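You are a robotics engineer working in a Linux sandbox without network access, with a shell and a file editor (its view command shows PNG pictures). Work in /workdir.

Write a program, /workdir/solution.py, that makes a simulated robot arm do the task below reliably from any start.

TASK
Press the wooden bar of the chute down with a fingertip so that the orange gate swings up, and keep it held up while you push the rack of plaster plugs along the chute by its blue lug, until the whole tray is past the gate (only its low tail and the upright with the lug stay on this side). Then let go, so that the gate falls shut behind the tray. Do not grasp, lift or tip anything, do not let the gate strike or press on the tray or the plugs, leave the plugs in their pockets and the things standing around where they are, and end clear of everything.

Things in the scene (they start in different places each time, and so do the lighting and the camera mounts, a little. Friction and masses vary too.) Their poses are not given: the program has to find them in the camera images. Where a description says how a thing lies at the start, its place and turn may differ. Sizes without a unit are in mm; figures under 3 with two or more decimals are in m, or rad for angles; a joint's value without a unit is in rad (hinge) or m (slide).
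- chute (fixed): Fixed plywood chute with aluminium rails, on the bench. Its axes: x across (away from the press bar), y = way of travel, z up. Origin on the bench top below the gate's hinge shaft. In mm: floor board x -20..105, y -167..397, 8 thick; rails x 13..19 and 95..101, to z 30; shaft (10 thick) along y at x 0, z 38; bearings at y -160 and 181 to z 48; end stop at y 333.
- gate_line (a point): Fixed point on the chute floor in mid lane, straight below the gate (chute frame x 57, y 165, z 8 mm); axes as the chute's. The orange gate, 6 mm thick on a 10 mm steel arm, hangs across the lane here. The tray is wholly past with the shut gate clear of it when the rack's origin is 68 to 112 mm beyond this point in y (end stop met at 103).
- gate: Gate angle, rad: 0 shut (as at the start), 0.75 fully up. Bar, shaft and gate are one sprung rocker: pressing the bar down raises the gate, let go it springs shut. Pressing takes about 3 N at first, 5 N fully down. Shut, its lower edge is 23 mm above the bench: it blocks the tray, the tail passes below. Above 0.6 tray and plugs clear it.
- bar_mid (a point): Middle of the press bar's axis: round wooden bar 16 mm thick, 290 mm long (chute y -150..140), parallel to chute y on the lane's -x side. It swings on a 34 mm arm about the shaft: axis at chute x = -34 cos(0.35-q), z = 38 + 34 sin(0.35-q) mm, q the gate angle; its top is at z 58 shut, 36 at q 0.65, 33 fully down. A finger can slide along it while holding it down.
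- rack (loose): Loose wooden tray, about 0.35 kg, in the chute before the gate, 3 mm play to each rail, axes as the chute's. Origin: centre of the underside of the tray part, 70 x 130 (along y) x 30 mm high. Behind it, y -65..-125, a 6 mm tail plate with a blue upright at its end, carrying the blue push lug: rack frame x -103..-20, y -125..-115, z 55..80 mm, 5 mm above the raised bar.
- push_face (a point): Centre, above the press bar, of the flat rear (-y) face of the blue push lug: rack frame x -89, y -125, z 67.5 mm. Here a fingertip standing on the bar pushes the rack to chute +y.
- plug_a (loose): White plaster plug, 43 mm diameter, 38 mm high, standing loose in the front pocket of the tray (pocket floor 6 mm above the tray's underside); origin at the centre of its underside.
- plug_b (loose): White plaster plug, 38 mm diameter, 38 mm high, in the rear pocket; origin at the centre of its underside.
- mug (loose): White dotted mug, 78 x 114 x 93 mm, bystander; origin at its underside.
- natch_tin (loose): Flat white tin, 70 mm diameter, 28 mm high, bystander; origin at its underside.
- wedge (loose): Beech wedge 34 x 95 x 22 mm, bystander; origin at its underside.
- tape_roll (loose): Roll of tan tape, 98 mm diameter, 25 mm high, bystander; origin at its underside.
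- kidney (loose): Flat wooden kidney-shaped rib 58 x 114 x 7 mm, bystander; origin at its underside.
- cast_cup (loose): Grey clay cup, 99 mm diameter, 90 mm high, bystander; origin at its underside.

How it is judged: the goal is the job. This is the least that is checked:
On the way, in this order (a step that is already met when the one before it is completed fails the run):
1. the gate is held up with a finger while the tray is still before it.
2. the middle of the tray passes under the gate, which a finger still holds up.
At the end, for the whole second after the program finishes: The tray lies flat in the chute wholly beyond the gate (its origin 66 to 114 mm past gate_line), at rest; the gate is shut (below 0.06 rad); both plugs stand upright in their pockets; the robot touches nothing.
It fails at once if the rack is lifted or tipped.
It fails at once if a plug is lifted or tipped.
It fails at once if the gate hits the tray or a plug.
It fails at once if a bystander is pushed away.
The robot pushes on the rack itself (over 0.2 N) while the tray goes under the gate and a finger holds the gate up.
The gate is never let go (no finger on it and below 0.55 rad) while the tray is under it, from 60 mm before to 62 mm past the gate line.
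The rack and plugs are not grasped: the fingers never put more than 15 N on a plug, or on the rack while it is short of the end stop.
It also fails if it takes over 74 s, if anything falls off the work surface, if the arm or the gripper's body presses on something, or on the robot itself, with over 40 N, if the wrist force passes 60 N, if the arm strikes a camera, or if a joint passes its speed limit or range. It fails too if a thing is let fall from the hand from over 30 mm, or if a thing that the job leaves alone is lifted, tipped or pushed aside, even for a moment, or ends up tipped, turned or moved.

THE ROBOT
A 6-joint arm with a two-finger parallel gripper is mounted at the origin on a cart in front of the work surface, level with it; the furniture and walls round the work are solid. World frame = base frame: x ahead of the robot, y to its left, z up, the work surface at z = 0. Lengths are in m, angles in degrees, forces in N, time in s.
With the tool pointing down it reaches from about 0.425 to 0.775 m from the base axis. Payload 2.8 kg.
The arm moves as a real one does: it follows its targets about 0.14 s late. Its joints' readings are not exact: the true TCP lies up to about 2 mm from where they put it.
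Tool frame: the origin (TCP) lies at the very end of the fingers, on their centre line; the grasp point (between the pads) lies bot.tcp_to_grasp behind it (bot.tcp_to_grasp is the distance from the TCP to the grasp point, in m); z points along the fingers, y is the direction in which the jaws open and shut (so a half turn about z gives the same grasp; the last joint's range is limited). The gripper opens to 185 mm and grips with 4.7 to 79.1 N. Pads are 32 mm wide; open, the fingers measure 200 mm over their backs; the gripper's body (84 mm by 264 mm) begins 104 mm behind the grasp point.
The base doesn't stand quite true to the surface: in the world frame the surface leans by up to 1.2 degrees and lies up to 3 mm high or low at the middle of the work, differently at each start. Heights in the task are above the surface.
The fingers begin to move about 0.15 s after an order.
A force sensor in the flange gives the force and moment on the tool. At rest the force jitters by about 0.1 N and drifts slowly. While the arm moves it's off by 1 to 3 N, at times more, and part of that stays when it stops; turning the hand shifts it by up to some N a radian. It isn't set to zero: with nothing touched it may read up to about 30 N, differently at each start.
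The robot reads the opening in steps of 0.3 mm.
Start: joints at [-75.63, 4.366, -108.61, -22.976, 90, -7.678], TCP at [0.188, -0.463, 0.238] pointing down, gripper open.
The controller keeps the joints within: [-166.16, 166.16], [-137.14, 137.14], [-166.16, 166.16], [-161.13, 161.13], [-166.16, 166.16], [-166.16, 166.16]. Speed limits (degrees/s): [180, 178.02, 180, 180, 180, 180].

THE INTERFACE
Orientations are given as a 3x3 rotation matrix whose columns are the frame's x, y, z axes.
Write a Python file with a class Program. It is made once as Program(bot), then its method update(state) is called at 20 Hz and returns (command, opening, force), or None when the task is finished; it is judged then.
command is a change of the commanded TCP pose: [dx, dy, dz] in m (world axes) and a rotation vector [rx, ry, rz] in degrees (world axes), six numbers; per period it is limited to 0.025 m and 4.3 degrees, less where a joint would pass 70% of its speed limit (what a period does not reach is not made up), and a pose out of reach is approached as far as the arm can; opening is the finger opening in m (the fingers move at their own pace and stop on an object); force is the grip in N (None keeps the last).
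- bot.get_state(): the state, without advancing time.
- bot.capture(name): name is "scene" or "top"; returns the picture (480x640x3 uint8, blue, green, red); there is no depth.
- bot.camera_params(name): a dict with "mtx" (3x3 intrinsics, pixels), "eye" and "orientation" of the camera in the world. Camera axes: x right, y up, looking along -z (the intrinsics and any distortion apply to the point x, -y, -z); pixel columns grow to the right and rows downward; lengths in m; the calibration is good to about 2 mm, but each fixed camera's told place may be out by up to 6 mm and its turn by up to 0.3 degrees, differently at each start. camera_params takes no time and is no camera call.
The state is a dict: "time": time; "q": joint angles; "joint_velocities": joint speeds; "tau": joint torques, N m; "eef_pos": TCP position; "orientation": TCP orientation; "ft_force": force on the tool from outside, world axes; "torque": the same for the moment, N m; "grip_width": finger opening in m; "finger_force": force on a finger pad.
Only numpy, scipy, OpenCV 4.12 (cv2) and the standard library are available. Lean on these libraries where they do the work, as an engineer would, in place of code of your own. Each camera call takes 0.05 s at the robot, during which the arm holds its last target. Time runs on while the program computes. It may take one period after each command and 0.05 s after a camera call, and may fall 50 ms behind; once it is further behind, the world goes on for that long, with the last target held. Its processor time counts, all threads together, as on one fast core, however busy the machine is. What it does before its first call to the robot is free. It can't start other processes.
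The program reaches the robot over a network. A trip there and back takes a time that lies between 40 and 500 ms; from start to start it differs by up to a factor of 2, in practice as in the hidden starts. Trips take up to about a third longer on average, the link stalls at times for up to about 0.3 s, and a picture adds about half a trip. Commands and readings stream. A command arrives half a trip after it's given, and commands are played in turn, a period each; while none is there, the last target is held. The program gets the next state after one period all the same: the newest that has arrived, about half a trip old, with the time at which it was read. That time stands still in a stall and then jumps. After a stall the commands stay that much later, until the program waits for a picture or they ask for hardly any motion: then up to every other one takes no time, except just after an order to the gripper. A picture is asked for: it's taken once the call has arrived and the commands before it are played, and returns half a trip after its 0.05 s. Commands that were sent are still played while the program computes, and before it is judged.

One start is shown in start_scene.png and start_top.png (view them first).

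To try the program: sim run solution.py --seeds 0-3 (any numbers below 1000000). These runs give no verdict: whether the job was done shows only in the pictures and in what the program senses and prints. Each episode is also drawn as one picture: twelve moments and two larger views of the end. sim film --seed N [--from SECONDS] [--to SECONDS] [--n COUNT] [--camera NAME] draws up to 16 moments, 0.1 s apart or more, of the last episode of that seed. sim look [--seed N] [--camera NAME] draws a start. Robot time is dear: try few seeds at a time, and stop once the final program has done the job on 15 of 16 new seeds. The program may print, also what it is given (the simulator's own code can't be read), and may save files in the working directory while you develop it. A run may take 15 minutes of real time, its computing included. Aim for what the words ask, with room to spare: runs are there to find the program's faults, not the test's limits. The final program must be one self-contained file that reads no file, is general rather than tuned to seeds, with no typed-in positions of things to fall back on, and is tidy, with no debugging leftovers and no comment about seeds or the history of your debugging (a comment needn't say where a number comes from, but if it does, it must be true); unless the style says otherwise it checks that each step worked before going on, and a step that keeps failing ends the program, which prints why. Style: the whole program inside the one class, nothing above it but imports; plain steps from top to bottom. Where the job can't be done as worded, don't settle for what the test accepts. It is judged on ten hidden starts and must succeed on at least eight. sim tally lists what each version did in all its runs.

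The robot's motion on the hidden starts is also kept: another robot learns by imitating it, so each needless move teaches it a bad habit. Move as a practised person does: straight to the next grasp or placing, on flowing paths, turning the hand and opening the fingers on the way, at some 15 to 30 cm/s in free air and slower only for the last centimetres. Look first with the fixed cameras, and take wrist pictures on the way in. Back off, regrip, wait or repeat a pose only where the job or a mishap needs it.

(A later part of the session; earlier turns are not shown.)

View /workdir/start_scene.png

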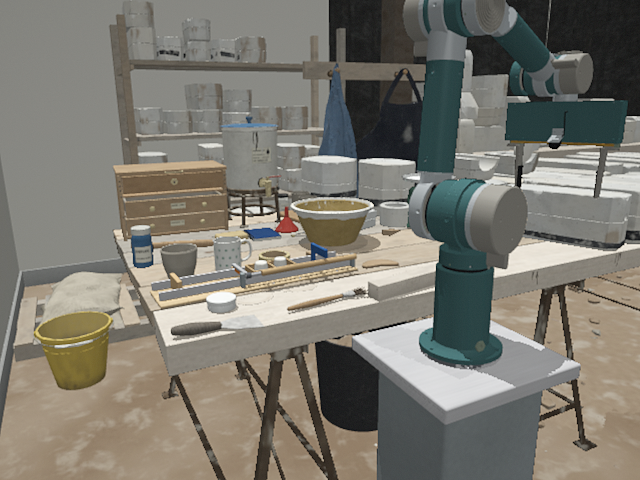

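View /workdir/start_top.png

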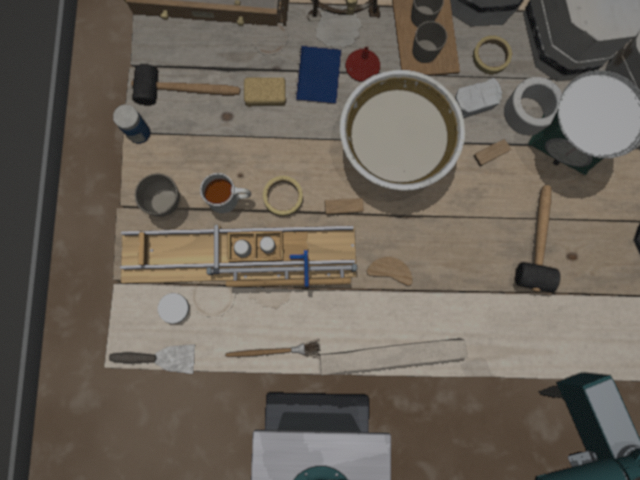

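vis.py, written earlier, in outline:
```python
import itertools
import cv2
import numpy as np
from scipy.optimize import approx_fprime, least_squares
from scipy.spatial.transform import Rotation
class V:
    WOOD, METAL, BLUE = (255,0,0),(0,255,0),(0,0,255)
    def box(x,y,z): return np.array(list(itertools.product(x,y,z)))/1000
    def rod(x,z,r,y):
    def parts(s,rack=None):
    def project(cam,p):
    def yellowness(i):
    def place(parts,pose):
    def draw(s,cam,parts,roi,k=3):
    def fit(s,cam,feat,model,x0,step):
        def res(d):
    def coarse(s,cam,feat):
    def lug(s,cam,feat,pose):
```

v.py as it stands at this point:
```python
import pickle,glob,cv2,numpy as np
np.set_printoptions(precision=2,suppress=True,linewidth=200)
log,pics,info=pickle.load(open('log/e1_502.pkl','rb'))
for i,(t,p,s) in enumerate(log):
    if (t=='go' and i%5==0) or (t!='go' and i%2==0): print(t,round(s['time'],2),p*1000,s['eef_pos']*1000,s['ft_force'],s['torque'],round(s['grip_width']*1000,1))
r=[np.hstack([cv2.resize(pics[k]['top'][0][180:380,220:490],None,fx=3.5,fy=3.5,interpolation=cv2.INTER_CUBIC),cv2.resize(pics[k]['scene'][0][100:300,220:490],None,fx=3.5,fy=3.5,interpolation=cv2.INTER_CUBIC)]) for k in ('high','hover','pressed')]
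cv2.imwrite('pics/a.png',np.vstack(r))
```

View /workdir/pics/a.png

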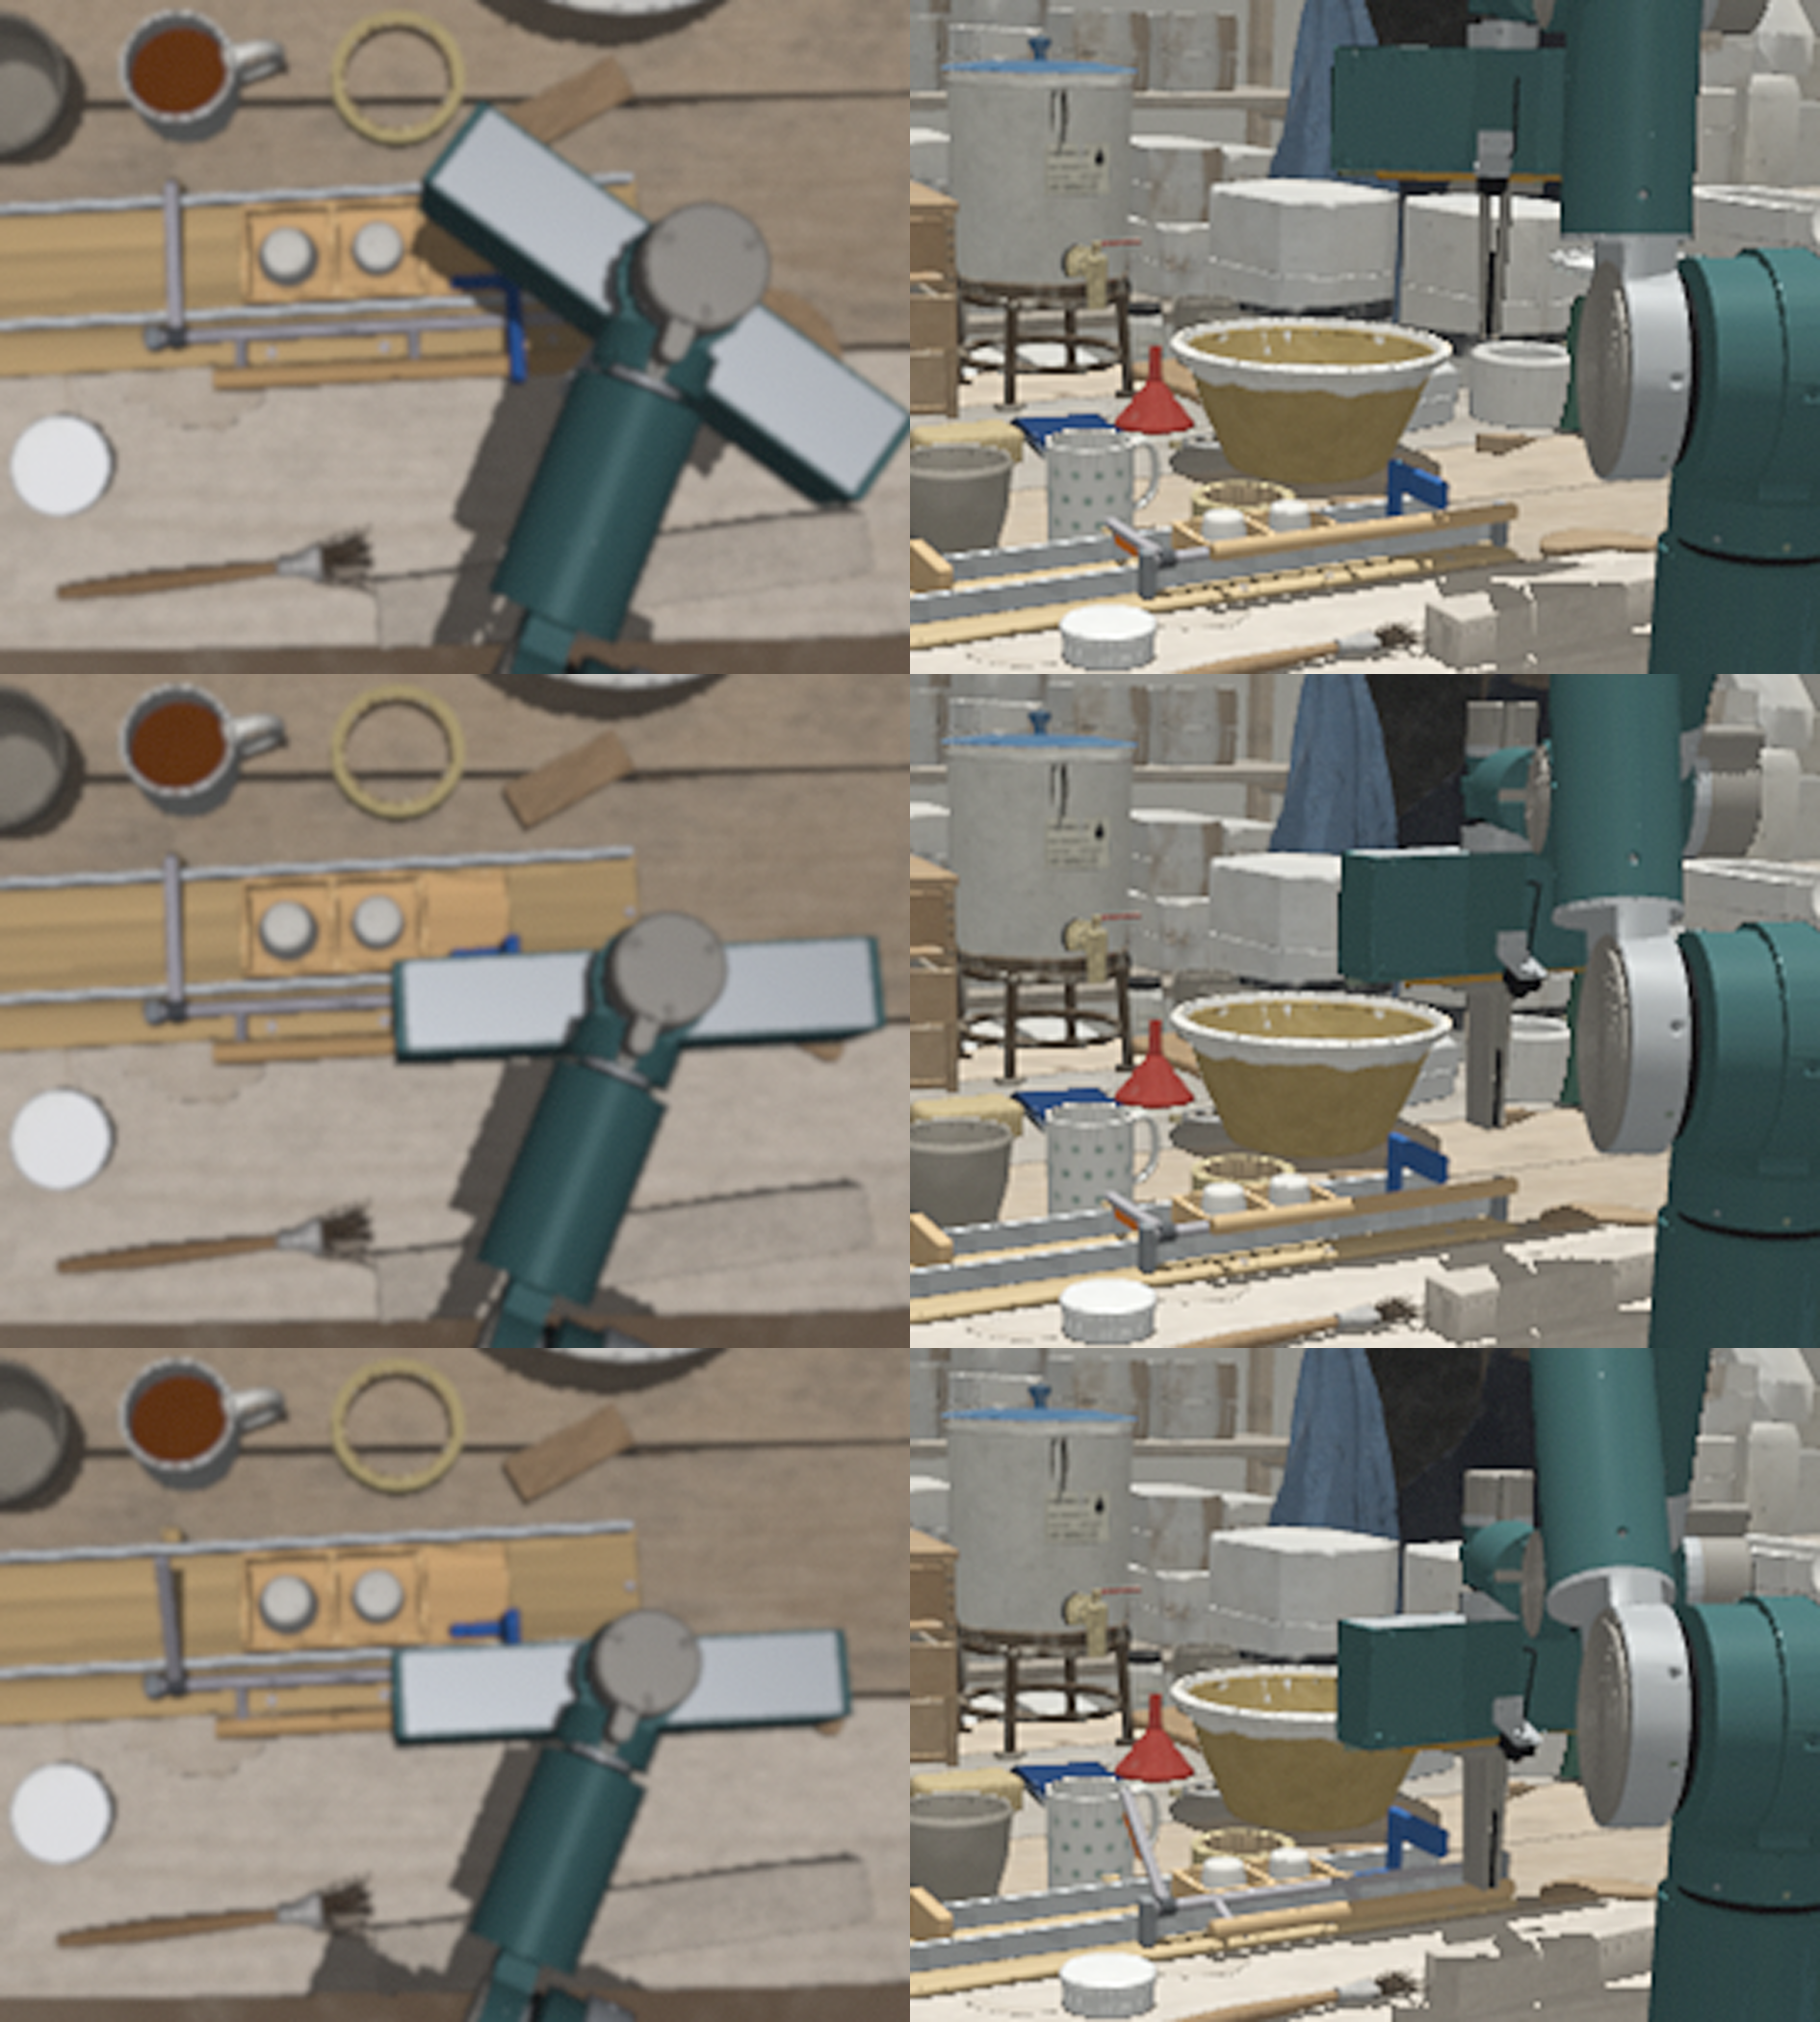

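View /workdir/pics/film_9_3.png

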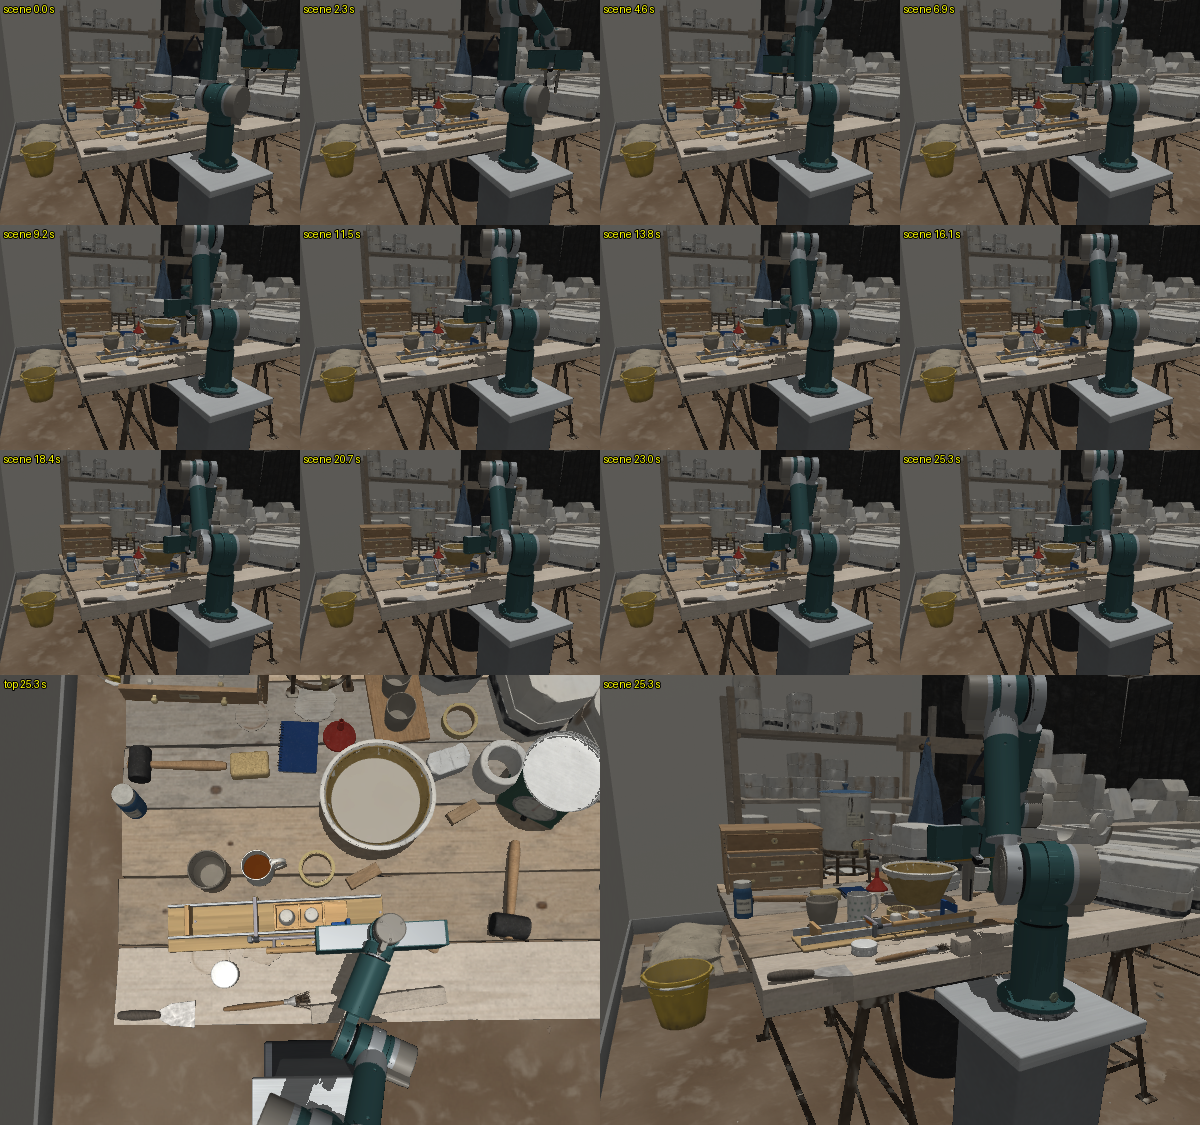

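```bash
cd /workdir; cat > v.py <<'E'
import pickle,glob,cv2,numpy as np
from vis import *
np.set_printoptions(precision=2,suppress=True,linewidth=200)
log,pics,info=pickle.load(open('log/e1_502.pkl','rb'))
s=V()
out=[]
def crop(k,n,parts,c,w,z):
    im,cam=pics[k][n]; st=pics[k]['st']
    W=lambda p:p@st['orientation'].T+st['eef_pos']
    big=cv2.resize(im,None,fx=z,fy=z,interpolation=cv2.INTER_CUBIC); big=np.clip(big*1.3,0,255).astype(np.uint8)
    for p in parts: cv2.polylines(big,[cv2.convexHull(((s.project(cam,W(p))+.5)*z-.5).round().astype(np.int32))],True,(0,0,255),1)
    u=(s.project(cam,W(np.array(c)/1000))*z).astype(int)
    big=cv2.copyMakeBorder(big,w,w,w,w,0)
    return big[u[1]:u[1]+2*w,u[0]:u[0]+2*w]
B=[s.box((-42,42),(-132,132),(-115.5,-210)),s.box((-16,16),(-7.5,7.5),(0,-40))]
r1=[crop(k,'scene',B,(0,0,-100),300,6) for k in ('high','hover','pressed')]
r2=[crop('start','top',[s.box((-16,16),(-100,-92.5),(0,-40)),s.box((-16,16),(100,92.5),(0,-40)),B[0]],(0,-60,-100),300,6)]+[crop(k,'top',[s.box((-42,42),(-132,132),(-210,-210))],(0,0,-200),300,4) for k in ('high','hover')]
cv2.imwrite('pics/a.png',np.vstack([np.hstack(r1),np.hstack(r2)]))
E
python3 v.py
```

View /workdir/pics/a.png

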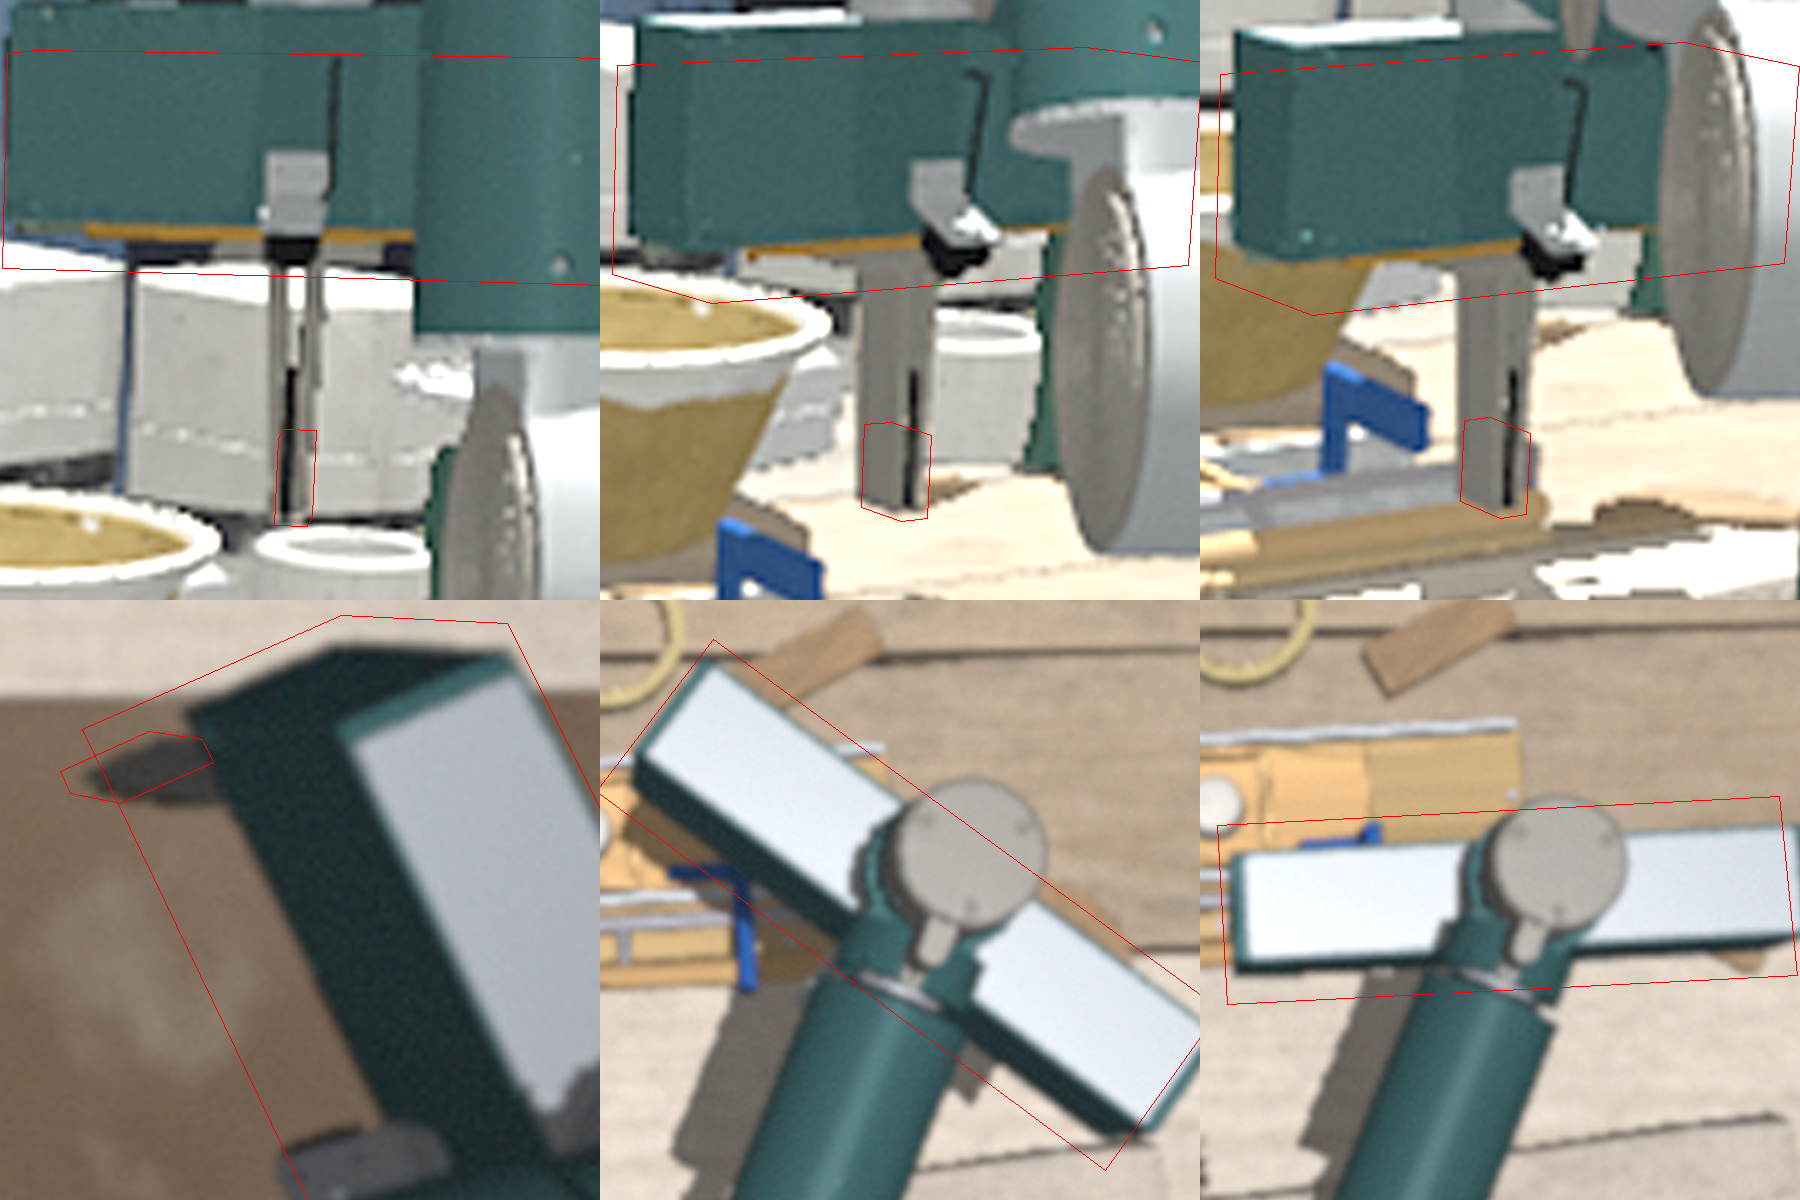

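```bash
cd /workdir; cat > cal.py <<'E'
import pickle,glob,cv2,numpy as np,sys
from vis import *
np.set_printoptions(precision=2,suppress=True,linewidth=200)
log,pics,info=pickle.load(open('log/e1_502.pkl','rb'))
s=V()
def mk(k):
    im,cam=pics[k]['top']; st=pics[k]['st']
    W=lambda p,o:p@st['orientation'].T+st['eef_pos']+np.array([o[0],o[1],0])/1000
    f=im.mean(2)/255
    win=[(W(s.box((-36,36),(a*75,a*142),(-224,-224)),(0,0)),s.WOOD) for a in (1,-1)]
    u=np.vstack([s.project(cam,p) for p,_ in win]); lo=(u.min(0)-8).astype(int); hi=(u.max(0)+8).astype(int); roi=(*lo,*(hi-lo))
    m=s.draw(cam,win,roi).sum(2)>.3; f=cv2.GaussianBlur(f,(0,0),.7)[lo[1]:hi[1],lo[0]:hi[0]][m]
    def res(p):
        o=p[:2]; w,l,pw,pl,top=p[2:]
        A=s.draw(cam,[(W(s.box((-w,w),(-l,l),(-130,-top)),o),s.METAL),(W(s.box((-pw,pw),(-pl,pl),(-top,-top)),o),s.WOOD)],roi,8)[m]
        A[:,2]=1; return A@np.linalg.lstsq(A,f,rcond=None)[0]-f
    return res
R=[mk(k) for k in ('high','hover','pressed')]
jac=lambda f:(lambda d:(approx_fprime(d,f,.7)+approx_fprime(d,f,-.7))/2)
f=lambda p:np.concatenate([r(p) for r in R])
r=least_squares(f,[-2,-6,28,132,26,126,224],jac=jac(f),x_scale=5); print(r.x,r.fun.std()); P=r.x
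for top in (218,224,230):
    g=lambda p:f(np.r_[p,top]); r=least_squares(g,P[:6],jac=jac(g),x_scale=5); print(top,r.x,r.fun.std())
for q in R:
    g=lambda p:q(np.r_[p,P[2:]]); print(least_squares(g,P[:2],jac=jac(g),x_scale=5).x)
E
OMP_NUM_THREADS=1 python3 cal.py
```

```text
[  1.97  -6.28  25.71 132.18  24.33 128.91 219.88] 0.05153095381009402
218 [  2.13  -6.48  25.76 132.38  24.37 129.11] 0.05169950612514032
224 [  1.5   -5.68  25.37 131.76  24.15 128.39] 0.0515477613447789
230 [  0.82  -4.84  24.91 131.08  23.86 127.64] 0.05202937274439141
[ 1.96 -6.3 ]
[ 2.04 -6.16]
[ 1.85 -6.29]
```

```bash
cd /workdir; cat > solution.py <<'E'
import itertools

import cv2
import numpy as np
from scipy.optimize import approx_fprime, least_squares
from scipy.spatial.transform import Rotation


class Program:
    """Holds the gate up with the shut fingertips and slides them along the bar to push the rack through.

    Lengths are in mm, and in the chute's frame unless they are called world. A frame is a pair
    (Rotation, origin). A model is a list of convex parts (corner points, material), far ones first.
    """

    PERIOD = 0.05
    TRIES = 3
    GRIP = 15.0

    GATE_LINE = 165.0
    RACK_GOAL = GATE_LINE + 89     # middle of the stretch between "clear of the gate" and the end stop
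    RACK_TOLERANCE = 12.0
    LUG_FACE = -125.0              # the lug's rear face, from the rack's origin
    FINGER_FRONT = 9.0             # from the TCP to the back of the finger that meets the lug
    FINGER_X = -42.0               # the 32 mm wide tips cover the bar and pass outside its arms
    RUN_UP = 20.0                  # gap to the lug while the bar is pressed
    BAR_TOP = 57.7
    STROKE = 23.8                  # holds the gate at 0.71 rad, just short of the rocker's stop
    HOVER_Z = 85.0
    CLEAR_Z = 125.0

    WOOD, METAL, BLUE = (255, 0, 0), (0, 255, 0), (0, 0, 255)
    PLATE, HOUSING = WOOD, METAL

    class Failure(Exception):
        """A step did not work."""

    def __init__(self, bot):
        cv2.setNumThreads(1)
        self.bot = bot
        self.steps = self.run()

    def update(self, state):
        self.state = state
        try:
            return next(self.steps), 0.0, self.GRIP
        except StopIteration:
            return None
        except self.Failure as why:
            print(f"Stopped: {why}")
            return None

    # ------------------------------------------------------------------ the job

    def run(self):
        self.target = self.state["eef_pos"] * 1000
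        self.attitude = Rotation.from_matrix(self.state["orientation"])

        # 1. Find the chute and the rack.
        rack = self.retry(self.find_chute)

        # 2. Swing over to the bar behind the lug, shutting the fingers and turning the hand on the way.
        start = rack + self.LUG_FACE - self.FINGER_FRONT - self.RUN_UP
        hover = np.array([self.FINGER_X, start, self.HOVER_Z])
        pointing_down = self.chute[0] * Rotation.from_euler("x", 180, degrees=True)
        yield from self.glide([hover + (0, -30, 70), hover], speed=280, ramp=0.6, attitude=pointing_down)

        # 3. See the hand in the top picture, which takes that camera's error out of the chute's place.
        self.retry(self.register_hand)

        # 4. Press the bar down; the height at which it is first felt tells how far.
        for _ in range(self.TRIES):
            held_z = yield from self.press_bar(hover)
            if held_z is not None:
                break
            yield from self.glide([hover], speed=80, ramp=0.3)
            self.retry(self.register_hand)
        else:
            raise self.Failure("the bar was not felt clearly under the fingers")

        # 5. Slide along the bar, pushing the lug, until the tray is seen to be past the gate.
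        end = self.RACK_GOAL + self.LUG_FACE - self.FINGER_FRONT
        for _ in range(self.TRIES):
            yield from self.slide(end, held_z)
            rack, gate = self.retry(self.read_mechanism)
            print(f"Pushed: rack {rack - self.GATE_LINE:.1f} mm past the gate, gate at {gate:.2f} rad")
            if rack > self.RACK_GOAL - self.RACK_TOLERANCE:
                break
            end += min(self.RACK_GOAL - rack, self.RACK_TOLERANCE)
        else:
            raise self.Failure("the tray is not past the gate, so the gate is still held up")

        # 6. Ease off the lug, let the bar rise and leave upwards.
        here = self.in_chute(self.target)
        away = np.array([here[0], here[1] - 20, self.CLEAR_Z])
        yield from self.glide([here + (0, -14, 0), here + (0, -16, 6), away], speed=150, ramp=0.8)

        # 7. Check that the gate has fallen shut.
        rack, gate = self.retry(self.read_mechanism)
        if gate > 0.1:
            raise self.Failure(f"the gate stays open at {gate:.2f} rad")
        print(f"Done: rack {rack - self.GATE_LINE:.1f} mm past the gate, gate at {gate:.2f} rad")

    def retry(self, look):
        for _ in range(self.TRIES - 1):
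            try:
                return look()
            except self.Failure as why:
                print(f"Looking again: {why}")
        return look()

    # ------------------------------------------------------------------ moving

    def in_chute(self, world):
        return self.chute[0].inv().apply(world - self.chute[1])

    def sensed(self):
        """The TCP's place and the force on it, both in the chute's frame."""
        return self.in_chute(self.state["eef_pos"] * 1000), self.chute[0].inv().apply(self.state["ft_force"])

    def command(self, point, attitude=None):
        """The command that brings the arm's target to a point."""
        world = self.chute[0].apply(point) + self.chute[1]
        attitude = self.attitude if attitude is None else attitude
        step = np.r_[(world - self.target) / 1000, (attitude * self.attitude.inv()).as_rotvec(degrees=True)]
        self.target, self.attitude = world, attitude
        return step

    def pace(self, length, speed, ramp):
        """The share of a path done after each period, with a smooth start and stop."""
        bell = np.hanning(round(ramp / self.PERIOD) + 2)[1:-1]
        rate = np.convolve(np.ones(int(length / speed / self.PERIOD) + 1), bell)
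        return np.cumsum(rate) / rate.sum()

    def glide(self, points, speed, ramp, attitude=None):
        """Follow the Bezier curve that leads from the present target by way of the points to the last one."""
        u = np.linspace(0, 1, 200)[:, None]
        curve = np.array([self.in_chute(self.target), *points])[:, None]
        while len(curve) > 1:
            curve = curve[:-1] * (1 - u) + curve[1:] * u
        curve = curve[0]
        along = np.r_[0, np.cumsum(np.linalg.norm(np.diff(curve, axis=0), axis=1))]
        first = self.attitude
        turn = np.zeros(3) if attitude is None else (attitude * first.inv()).as_rotvec()
        for share in self.pace(along[-1], speed, ramp):
            point = [np.interp(share * along[-1], along, axis) for axis in curve.T]
            yield self.command(point, Rotation.from_rotvec(share * turn) * first)

    def press_bar(self, hover):
        """Press the bar down from above. Returns the height that holds the gate up, or None."""
        point = self.in_chute(self.target)
        heights, forces, speed = [], [], 0.0
        while True:
            place, force = self.sensed()
            heights.append(place[2])
            forces.append(force)
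            self.unloaded = np.median(forces[:5], axis=0)
            touch = self.find_touch(np.array(heights), np.array(forces))
            if np.linalg.norm(force - self.unloaded) > 25 or (touch is None and place[2] < self.BAR_TOP - 20):
                return None
            if touch is None:
                # The readings come late, so keep within a stroke of a height known to be free.
                bottom = heights[max(len(heights) - 3, 0)] - self.STROKE
            else:
                free, loaded = touch
                if free - loaded > 3:
                    return None
                bottom = (free + loaded) / 2 - self.STROKE
                if point[2] - bottom < 0.1:
                    return bottom
            left = max(point[2] - bottom, 0)
            speed = min(speed + 10, 28, np.sqrt(200 * left))
            point[2] -= min(speed * self.PERIOD, left)
            point[:2] += 0.25 * (hover[:2] - point[:2])
            yield self.command(point)

    @staticmethod
    def find_touch(heights, forces):
        """The heights just before and after the step in force that the bar causes, or None."""
        count = len(forces)
        if count < 8:
            return None
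        before = np.arange(1, count)[:, None]
        sums = np.cumsum(forces, axis=0)
        steps = (sums[-1] - sums[:-1]) / (count - before) - sums[:-1] / before
        split = np.argmax((steps ** 2 * before * (count - before)).sum(axis=1))
        if count - split < 4 or steps[split, 2] < 2.0:
            return None
        return heights[split], heights[split + 1]

    def slide(self, end, held_z):
        """Slide along the bar to y = end, keeping the height but yielding to the rocker's stop."""
        x, start, z = self.in_chute(self.target)
        loads = []
        for share in self.pace(end - start, speed=90, ramp=0.9):
            place, force = self.sensed()
            loads.append(force - self.unloaded)
            load = np.median(loads[-3:], axis=0)
            if np.linalg.norm(load) > 40:
                raise self.Failure("the fingers are blocked on their way along the bar")
            if len(loads) > 10 and np.linalg.norm(np.median(loads[-10:], axis=0)) < 1.5:
                raise self.Failure("the fingers have lost the bar")
            if load[2] > 9:
                z += 0.003 * (load[2] - 6)
            yield self.command((x, start + share * (end - start), z))

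    # ------------------------------------------------------------------ seeing

    def find_chute(self):
        """Set the chute's frame from both cameras and return the rack's y."""
        top, scene = self.yellowness("top"), self.yellowness("scene")
        x, y, yaw = self.search_chute(top)
        rack = self.search_lug(top, self.frame(x, y, 0, yaw, 0))
        (x, y, yaw, rack), top_match = self.fit(
            top, lambda p: self.placed(self.chute_model(p[3], 0), self.frame(p[0], p[1], 0, p[2], 0)),
            (x, y, yaw, rack), (1, 1, 0.2, 1))
        # The low scene camera shows the chute's slope. Its own errors are left in scene_chute.
        model = self.chute_model(rack, 0)
        (seen_y, seen_z, slope), scene_match = self.fit(
            scene, lambda p: self.placed(model, self.frame(x, p[0], p[1], yaw, p[2])), (y, 0, 0), (1, 1, 0.2))
        if min(top_match, scene_match) < 0.45 or abs(slope) > 2:
            raise self.Failure("the chute was not recognised")
        if rack > self.GATE_LINE - 68:
            raise self.Failure("the tray is not before the gate")
        self.chute = self.seen_chute = self.frame(x, y, 0, yaw, slope)
        self.scene_chute = self.frame(x, seen_y, seen_z, yaw, slope)
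        return rack

    def register_hand(self):
        """Shift the chute's frame by the amount that the top camera misplaces the hand's top plate."""
        view = self.view("top", lambda picture: picture.mean(axis=2) / 255)
        state = self.bot.get_state()
        turn, tcp = Rotation.from_matrix(state["orientation"]), state["eef_pos"] * 1000
        hand = [(self.box((-25.7, 25.7), (-132, 132), (-221, -130)), self.HOUSING),
                (self.box((-24.3, 24.3), (-128.8, 128.8), (-221, -221)), self.PLATE)]
        ends = [(self.box((-34, 34), (80 * side, 142 * side), (-221, -221)), self.PLATE) for side in (-1, 1)]
        shift = np.zeros(2)
        for _ in range(2):
            shift, match = self.fit(view, lambda p: self.placed(hand, (turn, tcp + (*p, 0))), shift, (1, 1),
                                    window=self.placed(ends, (turn, tcp + (*shift, 0))))
        if match < 0.6 or np.linalg.norm(shift) > 20:
            raise self.Failure("the hand was not recognised in the top picture")
        self.chute = (self.seen_chute[0], self.seen_chute[1] - (*shift, 0))

    def read_mechanism(self):
        """The rack's y and the gate's angle, from the scene camera."""
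        view = self.yellowness("scene")
        rack = self.search_lug(view, self.scene_chute)
        fits = [self.fit(view, lambda p: self.placed(self.chute_model(*p), self.scene_chute), (rack, gate), (1, 0.03))
                for gate in (0.0, 0.7)]
        (rack, gate), match = max(fits, key=lambda fit: fit[1])
        if match < 0.3:
            raise self.Failure("the rack and the bar were not recognised")
        return rack, gate

    def search_chute(self, view):
        """The chute's rough world x, y and turn, by matching its plan over all that the arm can reach."""
        cell = 4
        xs, ys = np.meshgrid(np.arange(250, 950, cell), np.arange(-700, 900, cell), indexing="ij")
        plan = self.sample(view, np.dstack([xs, ys, np.full(xs.shape, 30)]))
        fixed = self.chute_model(None, 0)
        found = []
        for yaw in range(-40, 41, 2):
            parts = self.placed(fixed, self.frame(0, 0, 0, yaw, 0))
            corners = np.vstack([points for points, _ in parts])[:, :2]
            low = corners.min(axis=0) - 12
            template = np.zeros(((corners.max(axis=0) + 12 - low) / cell).astype(int), np.float32)
            for points, material in parts:
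                self.fill(template, (points[:, :2] - low)[:, ::-1] / cell, 1.0 if material == self.WOOD else -0.7)
            scores = cv2.matchTemplate(plan, cv2.GaussianBlur(template, (0, 0), 0.8), cv2.TM_CCOEFF_NORMED)
            _, score, _, (column, row) = cv2.minMaxLoc(scores)
            found.append((score, xs[row, column] - low[0], ys[row, column] - low[1], yaw))
        return max(found)[1:]

    def search_lug(self, view, frame):
        """The rack's rough y: the bluest place on the lug's track."""
        racks = np.arange(-40.0, 275.0)
        xs, ys = np.meshgrid(np.arange(-40, 35, 5), racks + self.LUG_FACE + 5)
        track = frame[0].apply(np.c_[xs.ravel(), ys.ravel(), np.full(xs.size, 75)]) + frame[1]
        tint = np.convolve(self.sample(view, track.reshape(*xs.shape, 3)).mean(axis=1), np.ones(9) / 9, "same")
        if tint.min() > -0.15:
            raise self.Failure("the blue lug was not seen")
        return racks[tint.argmin()]

    def fit(self, view, model, guess, step, window=None):
        """Adjust a model's parameters until its drawing matches the picture inside the window's outline.

        Each material's shade is fitted too. Returns the parameters and the share of variance explained.
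        """
        image, camera = view
        guess, step = np.array(guess, float), np.array(step, float)
        window = window or model(guess)
        pixels = np.vstack([self.project(camera, points) for points, _ in window])
        low = np.maximum(pixels.min(axis=0) - 8, 0).astype(int)
        high = np.minimum(pixels.max(axis=0) + 8, image.shape[::-1]).astype(int)
        inside = cv2.dilate(self.draw(camera, window, low, high).sum(axis=2), np.ones((7, 7))) > 0.5
        seen = image[low[1]:high[1], low[0]:high[0]][inside]

        def residual(steps):
            cover = np.c_[self.draw(camera, model(guess + steps * step), low, high)[inside], np.ones(len(seen))]
            return cover @ np.linalg.lstsq(cover.T @ cover, cover.T @ seen, rcond=None)[0] - seen

        def jacobian(steps):
            return (approx_fprime(steps, residual, 1.0) + approx_fprime(steps, residual, -1.0)) / 2

        best = least_squares(residual, np.zeros(len(guess)), jacobian, x_scale=10.0, loss="soft_l1",
                             f_scale=0.05, xtol=1e-2, ftol=1e-3, max_nfev=12)
        return guess + best.x * step, 1 - best.fun.var() / seen.var()

    def view(self, name, feature):
        image = feature(self.bot.capture(name).astype(np.float32))
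        return cv2.GaussianBlur(image, (0, 0), 0.7), self.bot.camera_params(name)

    def yellowness(self, name):
        """A view in which wood is high, metal near zero and the lug low, in light and shadow alike."""
        return self.view(name, lambda picture: np.clip(
            (picture[..., 1:].mean(axis=2) - picture[..., 0]) / (picture.mean(axis=2) + 8), -0.4, 0.6))

    def sample(self, view, world):
        image, camera = view
        pixels = self.project(camera, world).astype(np.float32)
        return cv2.remap(image, pixels, None, cv2.INTER_LINEAR, borderMode=cv2.BORDER_REPLICATE)

    @staticmethod
    def project(camera, world):
        rays = (world / 1000 - camera["eye"]) @ camera["orientation"] * (1, -1, -1) @ camera["mtx"].T
        return rays[..., :2] / rays[..., 2:]

    def draw(self, camera, parts, low, high):
        """How much of each pixel from low to high each material covers."""
        fine = 4
        width, height = high - low
        canvas = np.zeros((height * fine, width * fine, 3), np.uint8)
        for points, material in parts:
            self.fill(canvas, (self.project(camera, points) - low + 0.5) * fine - 0.5, material)
        cover = cv2.resize(canvas, (width, height), interpolation=cv2.INTER_AREA).astype(np.float32) / 255
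        return cv2.GaussianBlur(cover, (0, 0), 1.0)

    @staticmethod
    def fill(canvas, pixels, colour):
        cv2.fillConvexPoly(canvas, cv2.convexHull(np.round(pixels * 16).astype(np.int32)), colour, shift=4)

    # ------------------------------------------------------------------ models

    def chute_model(self, rack, gate):
        """The chute with its gate at an angle, and the rack at y = rack unless that is None."""
        box, rod = self.box, self.rod
        gate_arm = Rotation.from_euler("y", -gate).apply(box((0, 110), (160, 170), (0, 10))) + (0, 0, 38)
        behind = [(box((-20, 105), (-167, 397), (0, 8)), self.WOOD),
                  (box((95, 101), (-163, 393), (8, 30)), self.METAL),
                  (box((19, 95), (333, 345), (8, 40)), self.WOOD)]
        in_front = [(box((13, 19), (-163, 393), (8, 30)), self.METAL),
                    (rod(0, 38, 5, (-160, 181)), self.METAL),
                    (box((-7, 7), (-166, -154), (8, 48)), self.METAL),
                    (gate_arm, self.METAL),
                    (box((-7, 7), (175, 187), (8, 48)), self.METAL),
                    (rod(-34 * np.cos(0.35 - gate), 38 + 34 * np.sin(0.35 - gate), 8, (-150, 140)), self.WOOD)]
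        if rack is not None:
            lug = (rack + self.LUG_FACE, rack + self.LUG_FACE + 10)
            behind += [(box((22, 92), (rack - 65, rack + 65), (8, 38)), self.WOOD),
                       (box((25, 37), lug, (14, 88)), self.BLUE)]
            in_front += [(box((-46, 37), lug, (63, 88)), self.BLUE)]
        return behind + in_front

    @staticmethod
    def box(xs, ys, zs):
        return np.array(list(itertools.product(xs, ys, zs)), float)

    @staticmethod
    def rod(x, z, radius, ys):
        angles = np.linspace(0, 2 * np.pi, 12, endpoint=False)
        return np.array([(x + radius * np.cos(a), y, z + radius * np.sin(a)) for a in angles for y in ys])

    @staticmethod
    def frame(x, y, z, yaw, slope):
        return Rotation.from_euler("ZX", (yaw, slope), degrees=True), np.array([x, y, z], float)

    @staticmethod
    def placed(model, frame):
        return [(frame[0].apply(points) + frame[1], material) for points, material in model]
E
cat > mkdev.py <<'E'
import sys
src=open('solution.py').read()
probe=len(sys.argv)>1
src+='''
import pickle
Base=Program
class Program(Base):
    def __init__(s,bot):
        s.log=[]; s.pics=[]; s.tag='go'; s.notes=[]
        class B:
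            def __getattr__(b,k): return getattr(bot,k)
            def capture(b,n):
                im=bot.capture(n); s.pics.append((n,im,bot.camera_params(n),bot.get_state())); return im
        Base.__init__(s,B())
    def update(s,st):
        c=Base.update(s,st)
        if c is None:
            pickle.dump(dict(log=s.log,pics=s.pics,chute=s.chute,seen=s.seen_chute,scene=s.scene_chute,unl=s.unloaded),open('log/r_%d_%d.pkl'%tuple(s.seen_chute[1][:2]),'wb'))
        else: s.log.append((s.tag,s.target.copy(),st))
        return c
    def fit(s,*a,**k):
        r=Base.fit(s,*a,**k); print('fit',np.round(r[0],2),round(r[1],2)); return r
    def press_bar(s,h):
        s.tag='press'; z=yield from Base.press_bar(s,h); print('held',z); return z
    def slide(s,e,z):
        s.tag='slide'; yield from Base.slide(s,e,z); s.tag='after'
    def glide(s,pts,speed,ramp,attitude=None):
        if s.tag=='after' and PROBE:
            s.tag='probe'; p=s.in_chute(s.target); z0=p[2]
            for i in range(10): p[1]-=.5; yield s.command(p)
            for i in range(10): yield s.command(p)
            while s.sensed()[1][2]-s.unloaded[2]<9 and p[2]>z0-7: p[2]-=.08; yield s.command(p)
            s.tag='leave'
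        yield from Base.glide(s,pts,speed,ramp,attitude)
PROBE=%s
'''.replace('PROBE=%s','PROBE='+str(probe))
open('dev.py','w').write(src)
E
python3 mkdev.py p; sim run dev.py --seeds 0-1; ls log
```

```text
seed 0: ran (16.32 s, 0.57 s of it while the program computed)
  peaks (forces smoothed over 0.04 s; joint_speed as a share of its limit): {'wrist_N': 16.61, 'joint_speed': 0.2}
  printed:
    fit [526.54  92.75  -3.07  43.03] 0.74
    fit [84.04 -2.7   0.82] 0.74
    fit [ 4.51 -2.02] 0.68
    fit [ 4.63 -2.  ] 0.73
    held 38.11289446329647
    fit [ 2.5388e+02 -3.0000e-02] 0.45
    fit [253.77   0.74] 0.76
    Pushed: rack 88.8 mm past the gate, gate at 0.74 rad
    fit [2.5407e+02 1.0000e-02] 0.74
    fit [254.34   1.43] 0.49
    Done: rack 89.1 mm past the gate, gate at 0.01 rad
seed 1: ran (16.99 s, 0.49 s of it while the program computed)
  peaks (forces smoothed over 0.04 s; joint_speed as a share of its limit): {'wrist_N': 27.99, 'joint_speed': 0.19}
  printed:
    fit [552.62  49.69  11.22  51.97] 0.76
    fit [45.47 -0.49  0.25] 0.65
    fit [-3.2   3.77] 0.82
    fit [-3.27  3.9 ] 0.8
    held 35.60225820983936
    fit [ 2.5106e+02 -1.0000e-02] 0.52
    fit [251.89   0.71] 0.69
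    Pushed: rack 86.9 mm past the gate, gate at 0.71 rad
    fit [ 2.5264e+02 -2.0000e-02] 0.69
    fit [252.11   1.05] 0.49
    Done: rack 87.6 mm past the gate, gate at -0.02 rad
seed 0 drawn, picture: /workdir/pics/film_11_0.png
seed 1 drawn, picture: /workdir/pics/film_11_1.png
2 run
e1_502.pkl
r_526_92.pkl
r_552_49.pkl
```

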